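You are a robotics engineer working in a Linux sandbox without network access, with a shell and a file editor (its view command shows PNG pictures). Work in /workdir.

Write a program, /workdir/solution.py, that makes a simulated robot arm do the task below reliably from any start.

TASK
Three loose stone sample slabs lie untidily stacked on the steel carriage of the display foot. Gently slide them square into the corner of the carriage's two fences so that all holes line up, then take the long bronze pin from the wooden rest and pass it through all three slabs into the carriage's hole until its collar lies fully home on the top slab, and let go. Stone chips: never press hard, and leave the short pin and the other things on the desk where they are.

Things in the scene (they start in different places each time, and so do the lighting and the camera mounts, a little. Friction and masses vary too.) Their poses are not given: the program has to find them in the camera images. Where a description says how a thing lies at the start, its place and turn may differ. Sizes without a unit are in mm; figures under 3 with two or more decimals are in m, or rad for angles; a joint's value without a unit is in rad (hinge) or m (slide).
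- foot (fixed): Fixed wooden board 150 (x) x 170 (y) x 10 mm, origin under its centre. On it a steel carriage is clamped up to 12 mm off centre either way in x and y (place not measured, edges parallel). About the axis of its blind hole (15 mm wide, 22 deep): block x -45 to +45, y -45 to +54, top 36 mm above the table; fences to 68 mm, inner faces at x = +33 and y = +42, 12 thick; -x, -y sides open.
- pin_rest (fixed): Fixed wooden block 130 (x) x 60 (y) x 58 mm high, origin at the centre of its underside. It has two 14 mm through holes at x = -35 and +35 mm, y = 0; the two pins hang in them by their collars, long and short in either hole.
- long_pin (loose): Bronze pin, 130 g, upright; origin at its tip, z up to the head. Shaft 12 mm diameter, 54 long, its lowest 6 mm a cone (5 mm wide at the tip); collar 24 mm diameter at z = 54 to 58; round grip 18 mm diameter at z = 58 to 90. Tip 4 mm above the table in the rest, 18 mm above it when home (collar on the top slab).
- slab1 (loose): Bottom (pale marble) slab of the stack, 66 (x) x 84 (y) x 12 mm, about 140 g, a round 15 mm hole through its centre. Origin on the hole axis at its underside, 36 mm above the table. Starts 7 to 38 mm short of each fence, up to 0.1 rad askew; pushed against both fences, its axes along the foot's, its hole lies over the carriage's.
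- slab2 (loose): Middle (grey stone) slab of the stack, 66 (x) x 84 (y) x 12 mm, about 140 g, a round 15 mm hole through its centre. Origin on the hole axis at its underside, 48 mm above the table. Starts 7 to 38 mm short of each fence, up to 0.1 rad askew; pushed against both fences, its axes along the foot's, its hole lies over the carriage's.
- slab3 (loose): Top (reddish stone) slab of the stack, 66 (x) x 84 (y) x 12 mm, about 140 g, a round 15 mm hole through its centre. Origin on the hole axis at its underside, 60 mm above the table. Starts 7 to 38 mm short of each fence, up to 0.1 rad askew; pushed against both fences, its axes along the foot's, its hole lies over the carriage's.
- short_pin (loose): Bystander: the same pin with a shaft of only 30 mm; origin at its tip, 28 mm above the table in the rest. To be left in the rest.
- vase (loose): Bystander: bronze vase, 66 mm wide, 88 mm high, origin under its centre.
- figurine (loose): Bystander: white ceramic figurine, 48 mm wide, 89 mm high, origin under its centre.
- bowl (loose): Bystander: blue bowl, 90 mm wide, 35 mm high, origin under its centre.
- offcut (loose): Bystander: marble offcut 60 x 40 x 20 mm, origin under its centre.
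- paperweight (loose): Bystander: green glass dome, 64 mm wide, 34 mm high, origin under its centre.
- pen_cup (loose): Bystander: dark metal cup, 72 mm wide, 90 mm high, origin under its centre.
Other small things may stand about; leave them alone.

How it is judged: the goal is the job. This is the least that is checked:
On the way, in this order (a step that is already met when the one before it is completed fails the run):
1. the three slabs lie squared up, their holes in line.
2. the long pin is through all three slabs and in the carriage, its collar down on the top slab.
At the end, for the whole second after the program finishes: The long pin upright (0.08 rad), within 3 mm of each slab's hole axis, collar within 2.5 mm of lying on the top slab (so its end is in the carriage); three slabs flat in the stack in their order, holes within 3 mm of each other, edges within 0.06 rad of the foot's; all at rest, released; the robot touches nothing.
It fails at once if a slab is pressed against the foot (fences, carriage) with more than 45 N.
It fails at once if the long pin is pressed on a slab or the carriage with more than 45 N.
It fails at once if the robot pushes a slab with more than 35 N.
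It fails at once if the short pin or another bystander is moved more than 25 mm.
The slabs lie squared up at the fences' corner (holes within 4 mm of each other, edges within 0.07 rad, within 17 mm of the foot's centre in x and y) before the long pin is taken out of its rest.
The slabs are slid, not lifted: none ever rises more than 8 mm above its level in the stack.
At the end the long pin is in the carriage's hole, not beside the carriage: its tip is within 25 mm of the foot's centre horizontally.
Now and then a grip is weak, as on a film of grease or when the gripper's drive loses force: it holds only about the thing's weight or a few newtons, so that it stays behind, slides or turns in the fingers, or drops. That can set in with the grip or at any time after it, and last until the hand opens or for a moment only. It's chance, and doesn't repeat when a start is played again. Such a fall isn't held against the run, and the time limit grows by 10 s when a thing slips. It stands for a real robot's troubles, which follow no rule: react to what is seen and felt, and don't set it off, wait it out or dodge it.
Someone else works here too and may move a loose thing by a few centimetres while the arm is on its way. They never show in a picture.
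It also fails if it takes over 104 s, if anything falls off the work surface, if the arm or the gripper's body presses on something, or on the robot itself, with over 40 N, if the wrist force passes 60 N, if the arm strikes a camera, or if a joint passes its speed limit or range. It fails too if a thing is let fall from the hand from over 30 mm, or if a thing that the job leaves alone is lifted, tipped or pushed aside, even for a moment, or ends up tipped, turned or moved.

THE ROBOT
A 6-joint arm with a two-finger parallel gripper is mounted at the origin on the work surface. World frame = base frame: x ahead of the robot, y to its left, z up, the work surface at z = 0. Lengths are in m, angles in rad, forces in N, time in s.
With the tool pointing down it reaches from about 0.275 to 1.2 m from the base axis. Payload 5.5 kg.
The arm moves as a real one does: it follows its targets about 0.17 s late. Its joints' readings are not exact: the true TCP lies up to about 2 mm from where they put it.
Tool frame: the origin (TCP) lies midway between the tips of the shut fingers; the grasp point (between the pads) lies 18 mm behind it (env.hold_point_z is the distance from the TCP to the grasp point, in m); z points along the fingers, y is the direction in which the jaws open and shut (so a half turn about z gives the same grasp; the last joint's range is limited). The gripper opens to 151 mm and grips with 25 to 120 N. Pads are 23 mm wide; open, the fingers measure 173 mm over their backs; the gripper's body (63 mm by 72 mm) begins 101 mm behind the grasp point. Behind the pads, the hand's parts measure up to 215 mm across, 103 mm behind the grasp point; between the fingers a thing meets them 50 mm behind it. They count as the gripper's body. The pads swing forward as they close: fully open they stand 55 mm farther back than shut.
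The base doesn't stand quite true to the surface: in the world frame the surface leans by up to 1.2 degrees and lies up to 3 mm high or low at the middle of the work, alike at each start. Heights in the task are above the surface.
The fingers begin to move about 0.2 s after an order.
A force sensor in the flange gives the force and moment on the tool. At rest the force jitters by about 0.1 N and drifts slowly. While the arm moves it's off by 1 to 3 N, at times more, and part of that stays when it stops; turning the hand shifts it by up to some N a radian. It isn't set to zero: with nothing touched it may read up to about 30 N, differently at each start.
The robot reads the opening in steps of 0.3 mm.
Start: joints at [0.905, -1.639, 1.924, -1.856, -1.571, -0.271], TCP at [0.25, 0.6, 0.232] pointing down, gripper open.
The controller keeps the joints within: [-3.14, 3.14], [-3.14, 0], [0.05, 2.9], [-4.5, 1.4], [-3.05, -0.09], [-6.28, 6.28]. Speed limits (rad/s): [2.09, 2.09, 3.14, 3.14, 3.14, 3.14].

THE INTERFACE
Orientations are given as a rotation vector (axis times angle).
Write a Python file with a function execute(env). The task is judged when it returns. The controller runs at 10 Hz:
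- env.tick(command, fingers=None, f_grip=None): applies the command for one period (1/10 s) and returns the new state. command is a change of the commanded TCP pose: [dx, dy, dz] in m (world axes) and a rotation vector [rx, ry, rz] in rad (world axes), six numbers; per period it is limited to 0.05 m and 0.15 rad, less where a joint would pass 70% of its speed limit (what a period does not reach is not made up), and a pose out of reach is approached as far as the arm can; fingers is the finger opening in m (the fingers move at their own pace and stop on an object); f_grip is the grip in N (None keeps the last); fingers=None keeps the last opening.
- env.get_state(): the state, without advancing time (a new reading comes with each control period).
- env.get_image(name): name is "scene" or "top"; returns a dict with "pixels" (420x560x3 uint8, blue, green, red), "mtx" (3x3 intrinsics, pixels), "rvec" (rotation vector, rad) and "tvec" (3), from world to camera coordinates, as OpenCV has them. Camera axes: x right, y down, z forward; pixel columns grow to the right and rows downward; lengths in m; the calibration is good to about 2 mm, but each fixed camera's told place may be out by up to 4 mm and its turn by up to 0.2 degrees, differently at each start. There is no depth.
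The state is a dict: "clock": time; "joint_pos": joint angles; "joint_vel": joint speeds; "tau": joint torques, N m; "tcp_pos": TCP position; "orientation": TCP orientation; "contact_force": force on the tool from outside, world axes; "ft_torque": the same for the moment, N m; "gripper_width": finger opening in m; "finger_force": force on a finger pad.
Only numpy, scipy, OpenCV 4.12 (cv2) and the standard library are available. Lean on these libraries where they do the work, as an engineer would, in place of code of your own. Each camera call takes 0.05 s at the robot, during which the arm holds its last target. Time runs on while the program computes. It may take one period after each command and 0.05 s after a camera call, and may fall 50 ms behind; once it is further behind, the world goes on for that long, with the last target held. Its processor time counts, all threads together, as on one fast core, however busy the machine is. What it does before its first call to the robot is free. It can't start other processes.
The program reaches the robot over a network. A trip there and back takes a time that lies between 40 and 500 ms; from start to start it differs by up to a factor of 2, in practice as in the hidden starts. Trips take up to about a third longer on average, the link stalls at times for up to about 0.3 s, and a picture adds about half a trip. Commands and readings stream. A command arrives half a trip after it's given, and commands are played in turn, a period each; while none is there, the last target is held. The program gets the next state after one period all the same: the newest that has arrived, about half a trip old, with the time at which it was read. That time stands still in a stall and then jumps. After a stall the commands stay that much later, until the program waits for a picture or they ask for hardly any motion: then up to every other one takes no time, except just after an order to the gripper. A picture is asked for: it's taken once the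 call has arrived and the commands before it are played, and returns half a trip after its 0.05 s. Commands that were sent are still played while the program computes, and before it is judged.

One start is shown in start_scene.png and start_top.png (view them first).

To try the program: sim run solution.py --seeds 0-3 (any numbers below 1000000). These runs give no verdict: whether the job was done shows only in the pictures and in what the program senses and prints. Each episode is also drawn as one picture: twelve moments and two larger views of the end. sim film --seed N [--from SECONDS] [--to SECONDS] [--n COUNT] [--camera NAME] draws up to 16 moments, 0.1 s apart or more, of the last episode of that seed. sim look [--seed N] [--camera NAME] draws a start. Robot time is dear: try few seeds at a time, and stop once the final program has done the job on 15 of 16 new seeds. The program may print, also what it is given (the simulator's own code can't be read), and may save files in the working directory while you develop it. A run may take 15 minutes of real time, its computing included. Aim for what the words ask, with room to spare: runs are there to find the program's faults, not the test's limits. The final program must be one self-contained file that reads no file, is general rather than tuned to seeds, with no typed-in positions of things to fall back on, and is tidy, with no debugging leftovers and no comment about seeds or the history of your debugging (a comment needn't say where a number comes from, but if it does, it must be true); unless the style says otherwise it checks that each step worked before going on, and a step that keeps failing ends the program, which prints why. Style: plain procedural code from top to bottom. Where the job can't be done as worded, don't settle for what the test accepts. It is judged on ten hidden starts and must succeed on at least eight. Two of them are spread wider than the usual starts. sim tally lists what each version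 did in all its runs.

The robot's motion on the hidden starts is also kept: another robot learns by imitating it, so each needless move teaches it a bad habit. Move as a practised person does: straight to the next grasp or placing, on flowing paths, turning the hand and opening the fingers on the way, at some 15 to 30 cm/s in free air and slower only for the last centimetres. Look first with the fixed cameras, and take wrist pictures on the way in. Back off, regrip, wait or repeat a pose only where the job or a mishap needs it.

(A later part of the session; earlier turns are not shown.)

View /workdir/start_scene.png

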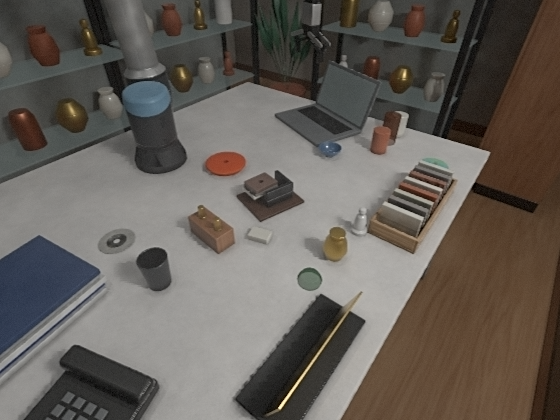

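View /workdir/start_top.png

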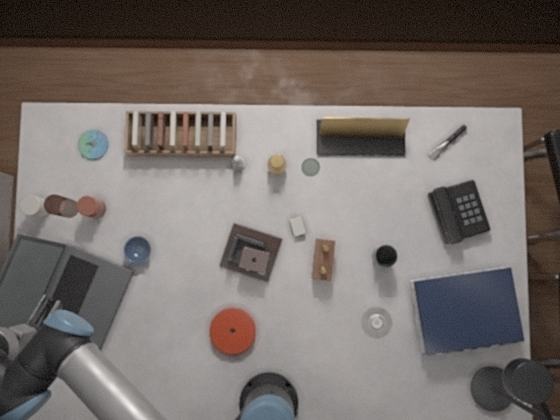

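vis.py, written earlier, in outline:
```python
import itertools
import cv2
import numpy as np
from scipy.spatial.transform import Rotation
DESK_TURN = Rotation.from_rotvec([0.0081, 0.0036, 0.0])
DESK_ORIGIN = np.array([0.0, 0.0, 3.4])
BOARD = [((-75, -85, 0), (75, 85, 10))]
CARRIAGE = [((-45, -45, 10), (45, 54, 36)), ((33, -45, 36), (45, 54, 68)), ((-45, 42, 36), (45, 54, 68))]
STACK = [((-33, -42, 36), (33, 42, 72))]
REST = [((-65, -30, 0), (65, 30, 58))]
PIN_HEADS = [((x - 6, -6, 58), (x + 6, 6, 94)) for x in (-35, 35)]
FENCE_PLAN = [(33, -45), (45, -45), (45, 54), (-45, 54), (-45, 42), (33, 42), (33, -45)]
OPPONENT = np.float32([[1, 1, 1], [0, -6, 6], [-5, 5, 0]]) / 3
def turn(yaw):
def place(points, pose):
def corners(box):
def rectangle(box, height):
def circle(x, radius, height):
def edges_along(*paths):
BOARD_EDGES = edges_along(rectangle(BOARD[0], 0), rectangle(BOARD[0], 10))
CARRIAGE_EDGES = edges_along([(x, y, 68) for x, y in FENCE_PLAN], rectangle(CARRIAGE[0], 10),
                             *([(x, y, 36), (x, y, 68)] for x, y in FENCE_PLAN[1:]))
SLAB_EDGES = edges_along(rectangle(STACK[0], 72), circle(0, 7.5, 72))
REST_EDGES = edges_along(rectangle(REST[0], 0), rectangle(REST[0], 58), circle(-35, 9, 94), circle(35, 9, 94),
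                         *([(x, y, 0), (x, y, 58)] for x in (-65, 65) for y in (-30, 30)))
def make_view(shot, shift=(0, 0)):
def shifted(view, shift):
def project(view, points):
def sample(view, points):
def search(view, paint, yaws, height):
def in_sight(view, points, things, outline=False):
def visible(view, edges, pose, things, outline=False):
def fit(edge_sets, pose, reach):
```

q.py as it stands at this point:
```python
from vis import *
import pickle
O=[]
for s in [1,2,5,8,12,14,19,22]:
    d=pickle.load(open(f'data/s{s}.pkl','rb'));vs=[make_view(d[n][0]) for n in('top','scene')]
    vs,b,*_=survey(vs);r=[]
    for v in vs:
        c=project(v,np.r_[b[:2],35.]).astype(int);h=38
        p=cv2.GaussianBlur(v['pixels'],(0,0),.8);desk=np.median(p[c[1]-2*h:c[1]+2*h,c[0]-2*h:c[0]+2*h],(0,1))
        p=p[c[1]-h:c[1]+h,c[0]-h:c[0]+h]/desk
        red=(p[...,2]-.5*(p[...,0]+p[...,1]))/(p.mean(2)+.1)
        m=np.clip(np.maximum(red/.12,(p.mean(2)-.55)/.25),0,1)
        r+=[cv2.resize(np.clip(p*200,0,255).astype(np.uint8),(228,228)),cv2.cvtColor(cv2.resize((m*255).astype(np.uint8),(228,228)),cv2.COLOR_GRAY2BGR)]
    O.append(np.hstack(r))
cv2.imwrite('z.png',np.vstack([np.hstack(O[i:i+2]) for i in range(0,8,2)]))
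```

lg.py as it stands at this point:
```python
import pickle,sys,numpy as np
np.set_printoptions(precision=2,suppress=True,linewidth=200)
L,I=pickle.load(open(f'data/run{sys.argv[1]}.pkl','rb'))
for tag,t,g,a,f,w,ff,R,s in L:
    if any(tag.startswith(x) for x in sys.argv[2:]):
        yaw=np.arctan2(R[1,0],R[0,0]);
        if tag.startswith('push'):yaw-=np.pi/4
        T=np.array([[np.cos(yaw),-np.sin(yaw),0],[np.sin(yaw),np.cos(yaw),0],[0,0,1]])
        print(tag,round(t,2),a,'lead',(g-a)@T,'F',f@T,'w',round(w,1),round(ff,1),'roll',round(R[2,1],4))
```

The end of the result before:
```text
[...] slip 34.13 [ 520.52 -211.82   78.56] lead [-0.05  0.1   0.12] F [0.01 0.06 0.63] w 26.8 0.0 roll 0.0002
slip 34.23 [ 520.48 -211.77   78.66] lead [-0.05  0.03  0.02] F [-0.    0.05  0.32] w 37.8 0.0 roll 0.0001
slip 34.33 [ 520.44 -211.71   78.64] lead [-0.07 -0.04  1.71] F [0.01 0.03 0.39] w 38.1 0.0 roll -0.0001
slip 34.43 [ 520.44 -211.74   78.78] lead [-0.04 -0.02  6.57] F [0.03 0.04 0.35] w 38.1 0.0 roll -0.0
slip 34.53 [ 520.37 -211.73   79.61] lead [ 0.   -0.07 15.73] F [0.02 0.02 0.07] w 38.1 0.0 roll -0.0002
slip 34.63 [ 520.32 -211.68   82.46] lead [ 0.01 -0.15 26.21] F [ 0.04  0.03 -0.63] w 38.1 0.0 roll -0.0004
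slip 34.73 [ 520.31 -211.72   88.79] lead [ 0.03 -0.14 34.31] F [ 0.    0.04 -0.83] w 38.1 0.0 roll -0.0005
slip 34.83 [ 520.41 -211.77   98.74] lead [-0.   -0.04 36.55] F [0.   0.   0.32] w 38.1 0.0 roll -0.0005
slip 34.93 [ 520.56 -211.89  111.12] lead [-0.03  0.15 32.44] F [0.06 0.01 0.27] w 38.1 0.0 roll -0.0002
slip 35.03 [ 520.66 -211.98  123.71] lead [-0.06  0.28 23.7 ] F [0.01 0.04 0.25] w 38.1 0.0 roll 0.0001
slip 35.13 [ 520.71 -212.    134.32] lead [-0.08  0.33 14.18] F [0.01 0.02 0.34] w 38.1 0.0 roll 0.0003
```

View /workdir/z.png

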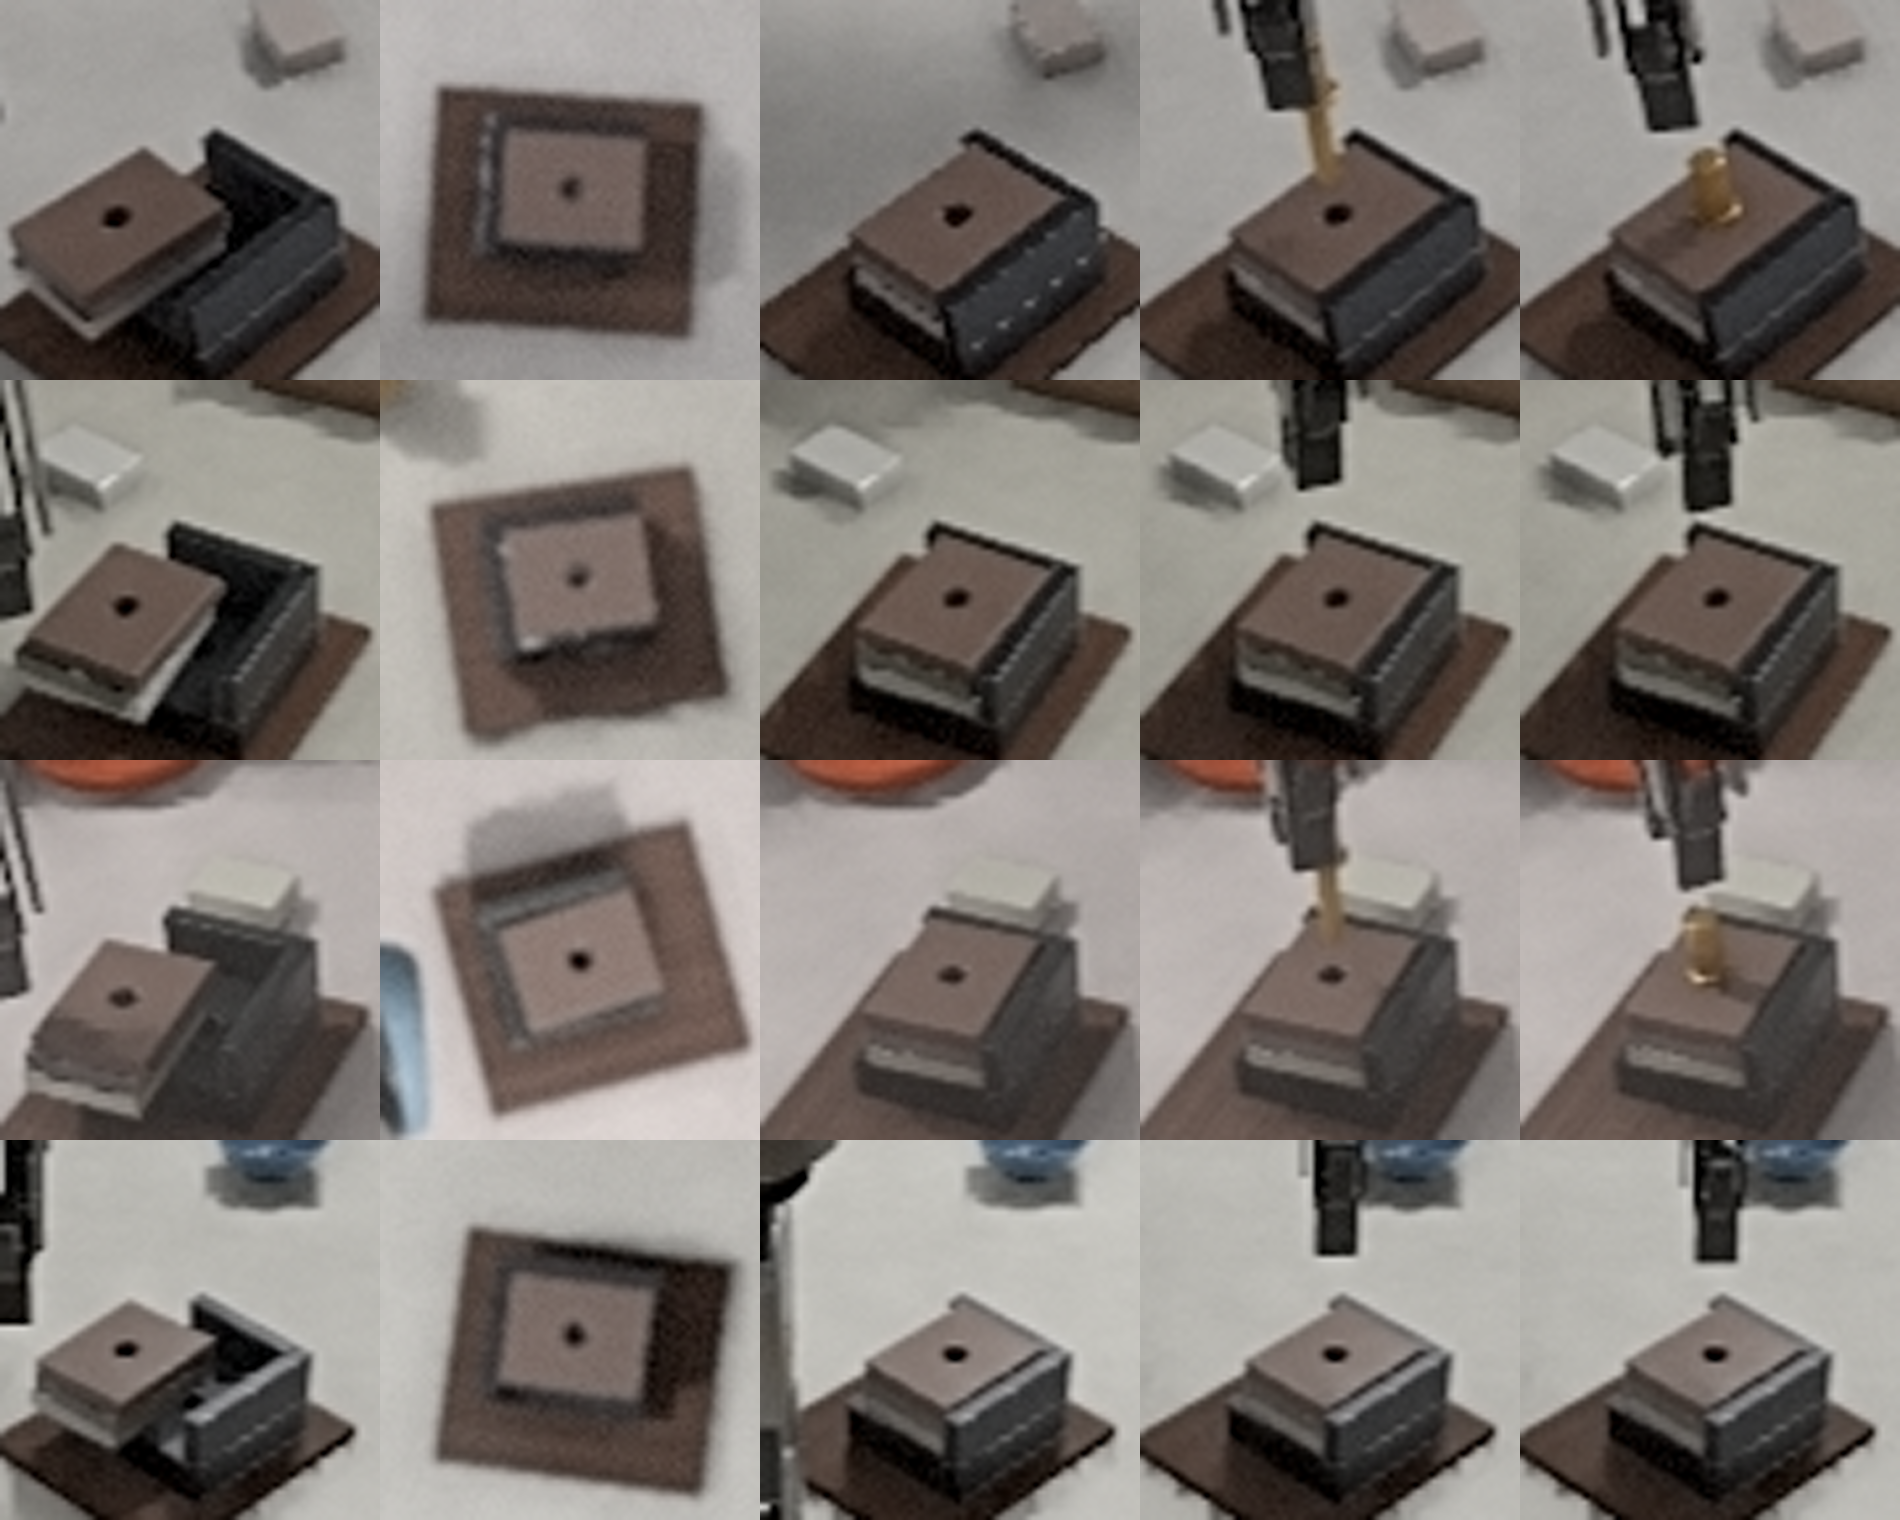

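```bash
cd /workdir; cat > q.py <<'E'
import pickle,sys
from vis import *
np.set_printoptions(precision=2,suppress=True)
O=[]
for s in (2,4,3):
    L,I=pickle.load(open(f'data/run{s}.pkl','rb'));r=[]
    D={i[0]:i for i in I}
    for tag,w in[('hover',54),('pin',17),('held',17),('end',38)]:
        _,_,sh,at,R=D[tag];v=make_view(sh);c=project(v,at).astype(int);h=26;k=9
        im=cv2.resize(sh['pixels'][c[1]-h:c[1]+h,c[0]-h:c[0]+h],None,fx=k,fy=k,interpolation=cv2.INTER_CUBIC)
        f=lambda p:tuple(((project(v,at+R@np.array(p,float))-c+h+.5)*k).astype(int))
        for sg in(1,-1):
            P=[(11.5,sg*w/2,0),(-11.5,sg*w/2,0),(-11.5,sg*(w/2+11),0),(11.5,sg*(w/2+11),0)]
            for i in range(4):cv2.line(im,f(P[i]),f(P[i-1]),(0,255,0))
        cv2.line(im,f((0,0,0)),f((0,0,60)),(255,0,0));r.append(im)
    O.append(np.hstack(r))
cv2.imwrite('z.png',np.vstack(O))
E
python3 q.py; python3 lg.py 3 rock1 | cut -d' ' -f1,2,6- ;python3 lg.py 4 ins slip| awk 'NR%3==0' 
```

View /workdir/z.png

```text
rock1 15.3  65.9 ] lead [ 0.06 -0.11  0.1 ] F [-0.06 -0.02 -1.7 ] w 16.3 24.8 roll -0.0001
rock1 15.4 65.92] lead [ 0.09 -0.11  0.08] F [-0.07  0.03 -1.88] w 16.3 24.8 roll -0.0004
rock1 15.5 65.9 ] lead [ 0.06 -0.22  0.1 ] F [-0.03 -0.03 -2.01] w 16.3 24.8 roll -0.0031
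rock1 15.6 65.91] lead [ 0.06 -0.18  0.09] F [-0.05 -0.06 -2.12] w 16.3 24.8 roll -0.0076
rock1 15.7 65.89] lead [ 0.08 -0.22  0.11] F [-0.05 -0.15 -1.81] w 16.3 24.8 roll -0.0131
rock1 15.8 65.93] lead [ 0.05 -0.18  0.07] F [-0.   -0.22 -1.43] w 16.3 24.8 roll -0.0188
rock1 15.9 65.88] lead [ 0.06 -0.25  0.11] F [-0.03 -0.24 -1.52] w 16.3 24.8 roll -0.0248
rock1 16.0 65.78] lead [ 0.39 -0.28  0.22] F [-10.22   2.04   0.61] w 15.5 22.2 roll -0.0309
rock1 16.1  65.44] lead [ 1.09 -0.56  0.55] F [-12.26   1.3    0.63] w 14.9 19.7 roll -0.0373
rock1 16.2 65.37] lead [ 1.23 -0.6   0.62] F [-13.33   1.43   1.37] w 14.9 19.7 roll -0.0434
rock1 16.3  65.29] lead [ 1.33 -0.68  0.69] F [-13.9    1.57   1.97] w 14.9 19.7 roll -0.0495
rock1 16.4 65.24] lead [ 1.4  -0.73  0.74] F [-14.38   1.74   1.74] w 14.6 19.7 roll -0.0557
rock1 16.5  65.17] lead [ 1.45 -0.76  0.81] F [-14.79   1.96   1.74] w 14.6 19.7 roll -0.0617
rock1 16.6 65.2 ] lead [ 1.45 -0.83  0.77] F [-15.17   2.21   1.11] w 14.6 19.8 roll -0.0678
rock1 16.7 65.17] lead [ 1.5  -0.84  0.79] F [-15.6    2.45   1.81] w 14.6 20.0 roll -0.0738
rock1 16.8 65.08] lead [ 1.6  -0.95  0.88] F [-16.08   2.73   1.13] w 14.6 20.2 roll -0.08
rock1 16.9 65.08] lead [ 1.64 -0.96  0.87] F [-16.52   3.05   1.82] w 14.6 20.3 roll -0.086
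rock1 17.0 65.  ] lead [ 1.7  -1.05  0.95] F [-16.99   3.35   2.25] w 14.6 20.5 roll -0.0921
rock1 17.1  64.98] lead [ 1.74 -1.1   0.97] F [-17.48   3.69   2.36] w 14.6 20.6 roll -0.0982
ins 29.84 [ 501.22 -106.65  152.01] lead [-0.02 -0.03 -6.57] F [ 0.02 -0.01  0.3 ] w 16.3 25.0 roll -0.0001
ins 30.14 [ 501.14 -106.6   145.5 ] lead [-0.02 -0.12 -4.94] F [-0.   -0.03  0.02] w 16.3 25.0 roll -0.0003
ins 30.44 [ 501.15 -106.61  140.63] lead [-0.02 -0.12 -2.76] F [ 0.06 -0.04 -0.77] w 16.3 25.0 roll -0.0002
ins 30.73 [ 501.15 -106.59  137.83] lead [-0.03 -0.13 -1.68] F [ 0.05 -0.   -0.32] w 16.3 25.0 roll -0.0003
ins 31.03 [ 501.18 -106.62  136.13] lead [-0.02 -0.08 -1.01] F [ 0.02 -0.01 -0.65] w 16.3 25.0 roll -0.0002
ins 31.34 [ 501.17 -106.6   135.07] lead [-0.03 -0.1  -0.62] F [-0.   -0.01 -0.63] w 16.3 25.0 roll -0.0002
ins 31.64 [ 501.17 -106.62  134.31] lead [-0.01 -0.1  -0.66] F [-0.05 -0.02 -0.42] w 16.3 25.0 roll -0.0002
ins 31.94 [ 501.18 -106.59  133.57] lead [-0.04 -0.11 -0.66] F [-0.07 -0.05 -0.23] w 16.3 25.0 roll -0.0002
ins 32.24 [ 501.17 -106.59  132.79] lead [-0.05 -0.12 -0.6 ] F [-0.08 -0.   -0.34] w 16.3 25.0 roll -0.0002
ins 32.54 [ 501.17 -106.64  132.03] lead [-0.   -0.09 -0.63] F [-0.04 -0.   -0.7 ] w 16.3 25.0 roll -0.0002
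ins 32.84 [ 501.16 -106.59  131.27] lead [-0.05 -0.12 -0.6 ] F [-0.04  0.02 -0.38] w 16.3 25.0 roll -0.0002
ins 33.14 [ 501.19 -106.61  130.54] lead [-0.06 -0.09 -0.66] F [-0.05  0.   -0.2 ] w 16.3 25.0 roll -0.0002
ins 33.44 [ 501.16 -106.65  129.78] lead [-0.01 -0.1  -0.66] F [ 0.   -0.02 -0.36] w 16.3 25.0 roll -0.0002
ins 33.74 [ 501.18 -106.64  129.03] lead [-0.03 -0.09 -0.77] F [-0.11 -0.04 -0.09] w 16.3 25.0 roll -0.0002
ins 34.04 [ 501.19 -106.64  128.14] lead [-0.05 -0.09 -1.09] F [-0.37 -0.14  0.49] w 16.3 25.0 roll -0.0002
ins 34.34 [ 501.27 -106.83  127.23] lead [ 0.02  0.06 -1.43] F [-1.03 -0.21  1.53] w 16.3 25.1 roll 0.0002
ins 34.63 [ 501.21 -106.91  125.92] lead [-0.01  0.02 -1.94] F [-1.69 -0.44  1.1 ] w 16.3 25.0 roll 0.0001
ins 34.94 [ 501.16 -107.01  124.1 ] lead [-0.08 -0.03 -2.65] F [-1.79 -0.47  0.75] w 16.3 25.0 roll 0.0001
ins 35.24 [ 501.13 -107.21  121.67] lead [-0.08 -0.   -3.39] F [-1.62 -0.46  0.84] w 16.3 25.0 roll 0.0001
ins 35.54 [ 501.08 -107.4   118.47] lead [-0.05 -0.01 -4.47] F [-1.41 -0.36  0.58] w 16.3 25.0 roll 0.0001
ins 35.84 [ 501.04 -107.54  114.21] lead [-0.05 -0.01 -6.26] F [-1.2  -0.34  0.92] w 16.3 25.0 roll 0.0001
ins 36.14 [ 501.   -107.62  108.58] lead [-0.08 -0.04 -5.76] F [-1.02 -0.36  0.52] w 16.3 25.0 roll -0.0
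ins 36.44 [ 500.98 -107.73  103.11] lead [-0.07 -0.04 -6.03] F [-0.88 -0.36  0.47] w 16.3 25.0 roll -0.0
ins 36.73 [ 500.96 -107.9    97.7 ] lead [-0.03 -0.01 -6.05] F [-1.22 -0.38  0.14] w 16.3 25.0 roll 0.0
ins 37.04 [ 500.93 -107.99   92.02] lead [-0.07 -0.03 -4.75] F [-1.06 -0.49  1.19] w 16.3 25.1 roll -0.0
slip 37.34 [ 501.4  -108.3    88.12] lead [-0.06  0.51 -1.96] F [ 0.26 -1.13  5.11] w 16.3 25.7 roll 0.0011
slip 37.64 [ 501.49 -108.38   86.82] lead [-0.03  0.62  3.81] F [ 0.38 -1.07  5.33] w 16.3 25.7 roll 0.0012
slip 37.94 [ 500.94 -108.06   89.99] lead [-0.05 -0.01  0.63] F [ 0.04 -0.05  0.43] w 21.5 0.0 roll -0.0
slip 38.24 [ 500.95 -108.06   90.62] lead [0.11 0.05 6.66] F [-0.03 -0.07  0.47] w 38.1 0.0 roll 0.0
slip 38.53 [ 500.84 -107.79   97.63] lead [ 0.79  0.08 35.61] F [-0.01 -0.09  0.57] w 38.1 0.0 roll -0.0005
slip 38.84 [ 501.39 -107.29  129.57] lead [ 0.45  0.43 18.93] F [0.03 0.01 1.01] w 38.1 0.0 roll 0.0002
```

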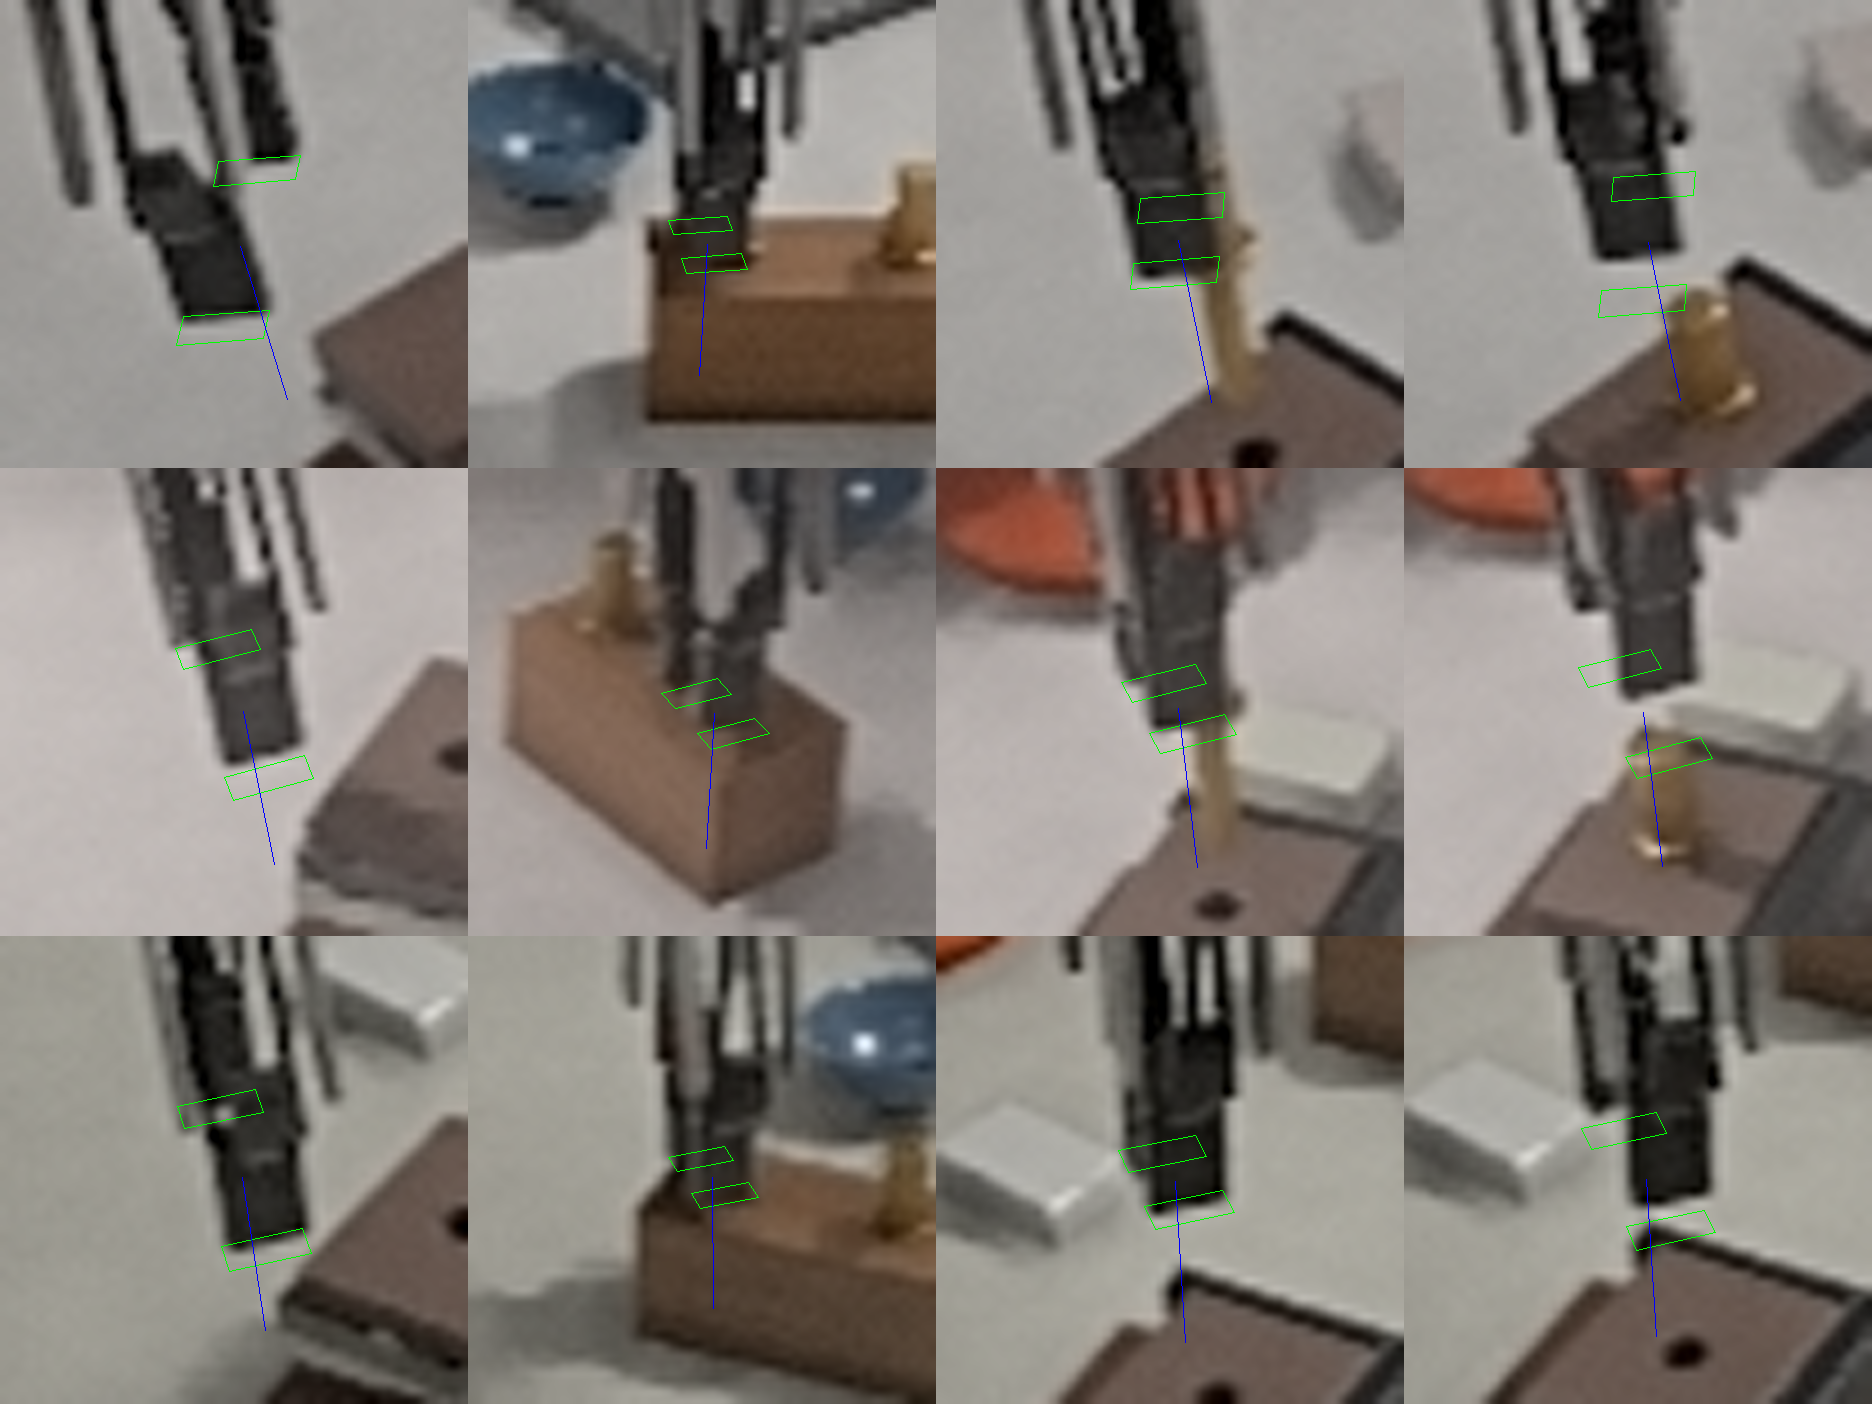

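```bash
cd /workdir; sim film --seed 2 --from 9.6 --to 9.7 --n 1 --camera scene; python3 lg.py 2 push | awk 'NR%2==0'; ls -t pics | head -1; python3 -c "
import cv2,glob,os
f=max(glob.glob('pics/*'),key=os.path.getmtime);i=cv2.imread(f);print(i.shape);h,w=i.shape[:2]
cv2.imwrite('z.png',cv2.resize(i[int(.3*h):int(.65*h),int(.25*w):int(.6*w)],None,fx=3000/w,fy=3000/w,interpolation=cv2.INTER_CUBIC))"
```

View /workdir/z.png

```text
picture: /workdir/pics/part_0_2.png
push0 6.58 [ 456.22 -278.68   39.8 ] lead [ 9.62  9.49 -2.3 ] F [-0.19 -0.15 -0.25] w 54.1 0.0 roll -0.0003
push0 6.78 [ 463.11 -272.63   37.85] lead [13.05 13.09 -0.35] F [-0.04  0.02 -0.18] w 54.1 0.0 roll -0.0001
push0 6.98 [ 472.77 -263.97   37.57] lead [ 9.46  9.15 -0.07] F [-1.76 -0.88  1.07] w 54.1 0.9 roll -0.0001
push0 7.18 [ 480.22 -257.45   37.47] lead [7.11 6.92 0.03] F [-1.76 -0.87  0.99] w 54.1 0.9 roll -0.0002
push0 7.38 [ 485.64 -252.65   37.47] lead [5.23 5.01 0.03] F [-1.62 -1.33 -0.  ] w 54.1 1.1 roll -0.0002
push0 7.58 [ 489.58 -249.26   37.51] lead [ 3.91  3.78 -0.01] F [-2.03 -1.71  0.44] w 54.1 1.4 roll -0.0001
push0 7.78 [ 492.52 -246.67   37.47] lead [2.8  2.66 0.03] F [-2.02 -1.71 -0.26] w 54.1 1.4 roll -0.0001
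push0 7.98 [ 494.6  -245.02   37.59] lead [ 2.01  2.05 -0.09] F [-2.41 -2.86  0.29] w 54.1 2.0 roll 0.0001
push0 8.18 [ 495.88 -244.13   37.62] lead [ 1.83  1.1  -0.12] F [-6.59 -6.2   2.75] w 54.1 4.6 roll 0.0003
push1 8.38 [ 496.61 -244.     37.61] lead [-0.45  1.52 -0.11] F [-12.21  -7.46   6.41] w 54.1 6.7 roll 0.0
push1 8.58 [ 496.43 -243.71   37.67] lead [-0.25  2.04 -0.17] F [-7.04 -8.27  1.42] w 54.1 6.0 roll 0.0003
push1 8.78 [ 496.13 -242.58   37.65] lead [ 0.11  1.69 -0.15] F [-3.93 -6.67 -0.56] w 54.1 4.8 roll 0.0004
push1 8.98 [ 496.06 -241.79   37.6 ] lead [ 0.21  1.71 -0.1 ] F [-3.64 -6.78 -0.34] w 54.1 4.8 roll 0.0003
push1 9.18 [ 496.2  -241.34   37.81] lead [ 0.1   1.98 -0.31] F [-3.28 -9.14 -1.01] w 54.1 5.8 roll 0.001
push0 9.38 [ 496.33 -240.96   37.86] lead [ 1.19 -0.51 -0.36] F [-2.84 -9.99 -1.52] w 54.1 6.4 roll 0.0013
push0 9.58 [ 496.7  -241.7    37.56] lead [ 1.95  0.21 -0.06] F [-7.6  -5.09  3.47] w 54.1 6.2 roll 0.0001
part_0_2.png
(450, 1200, 3)
```

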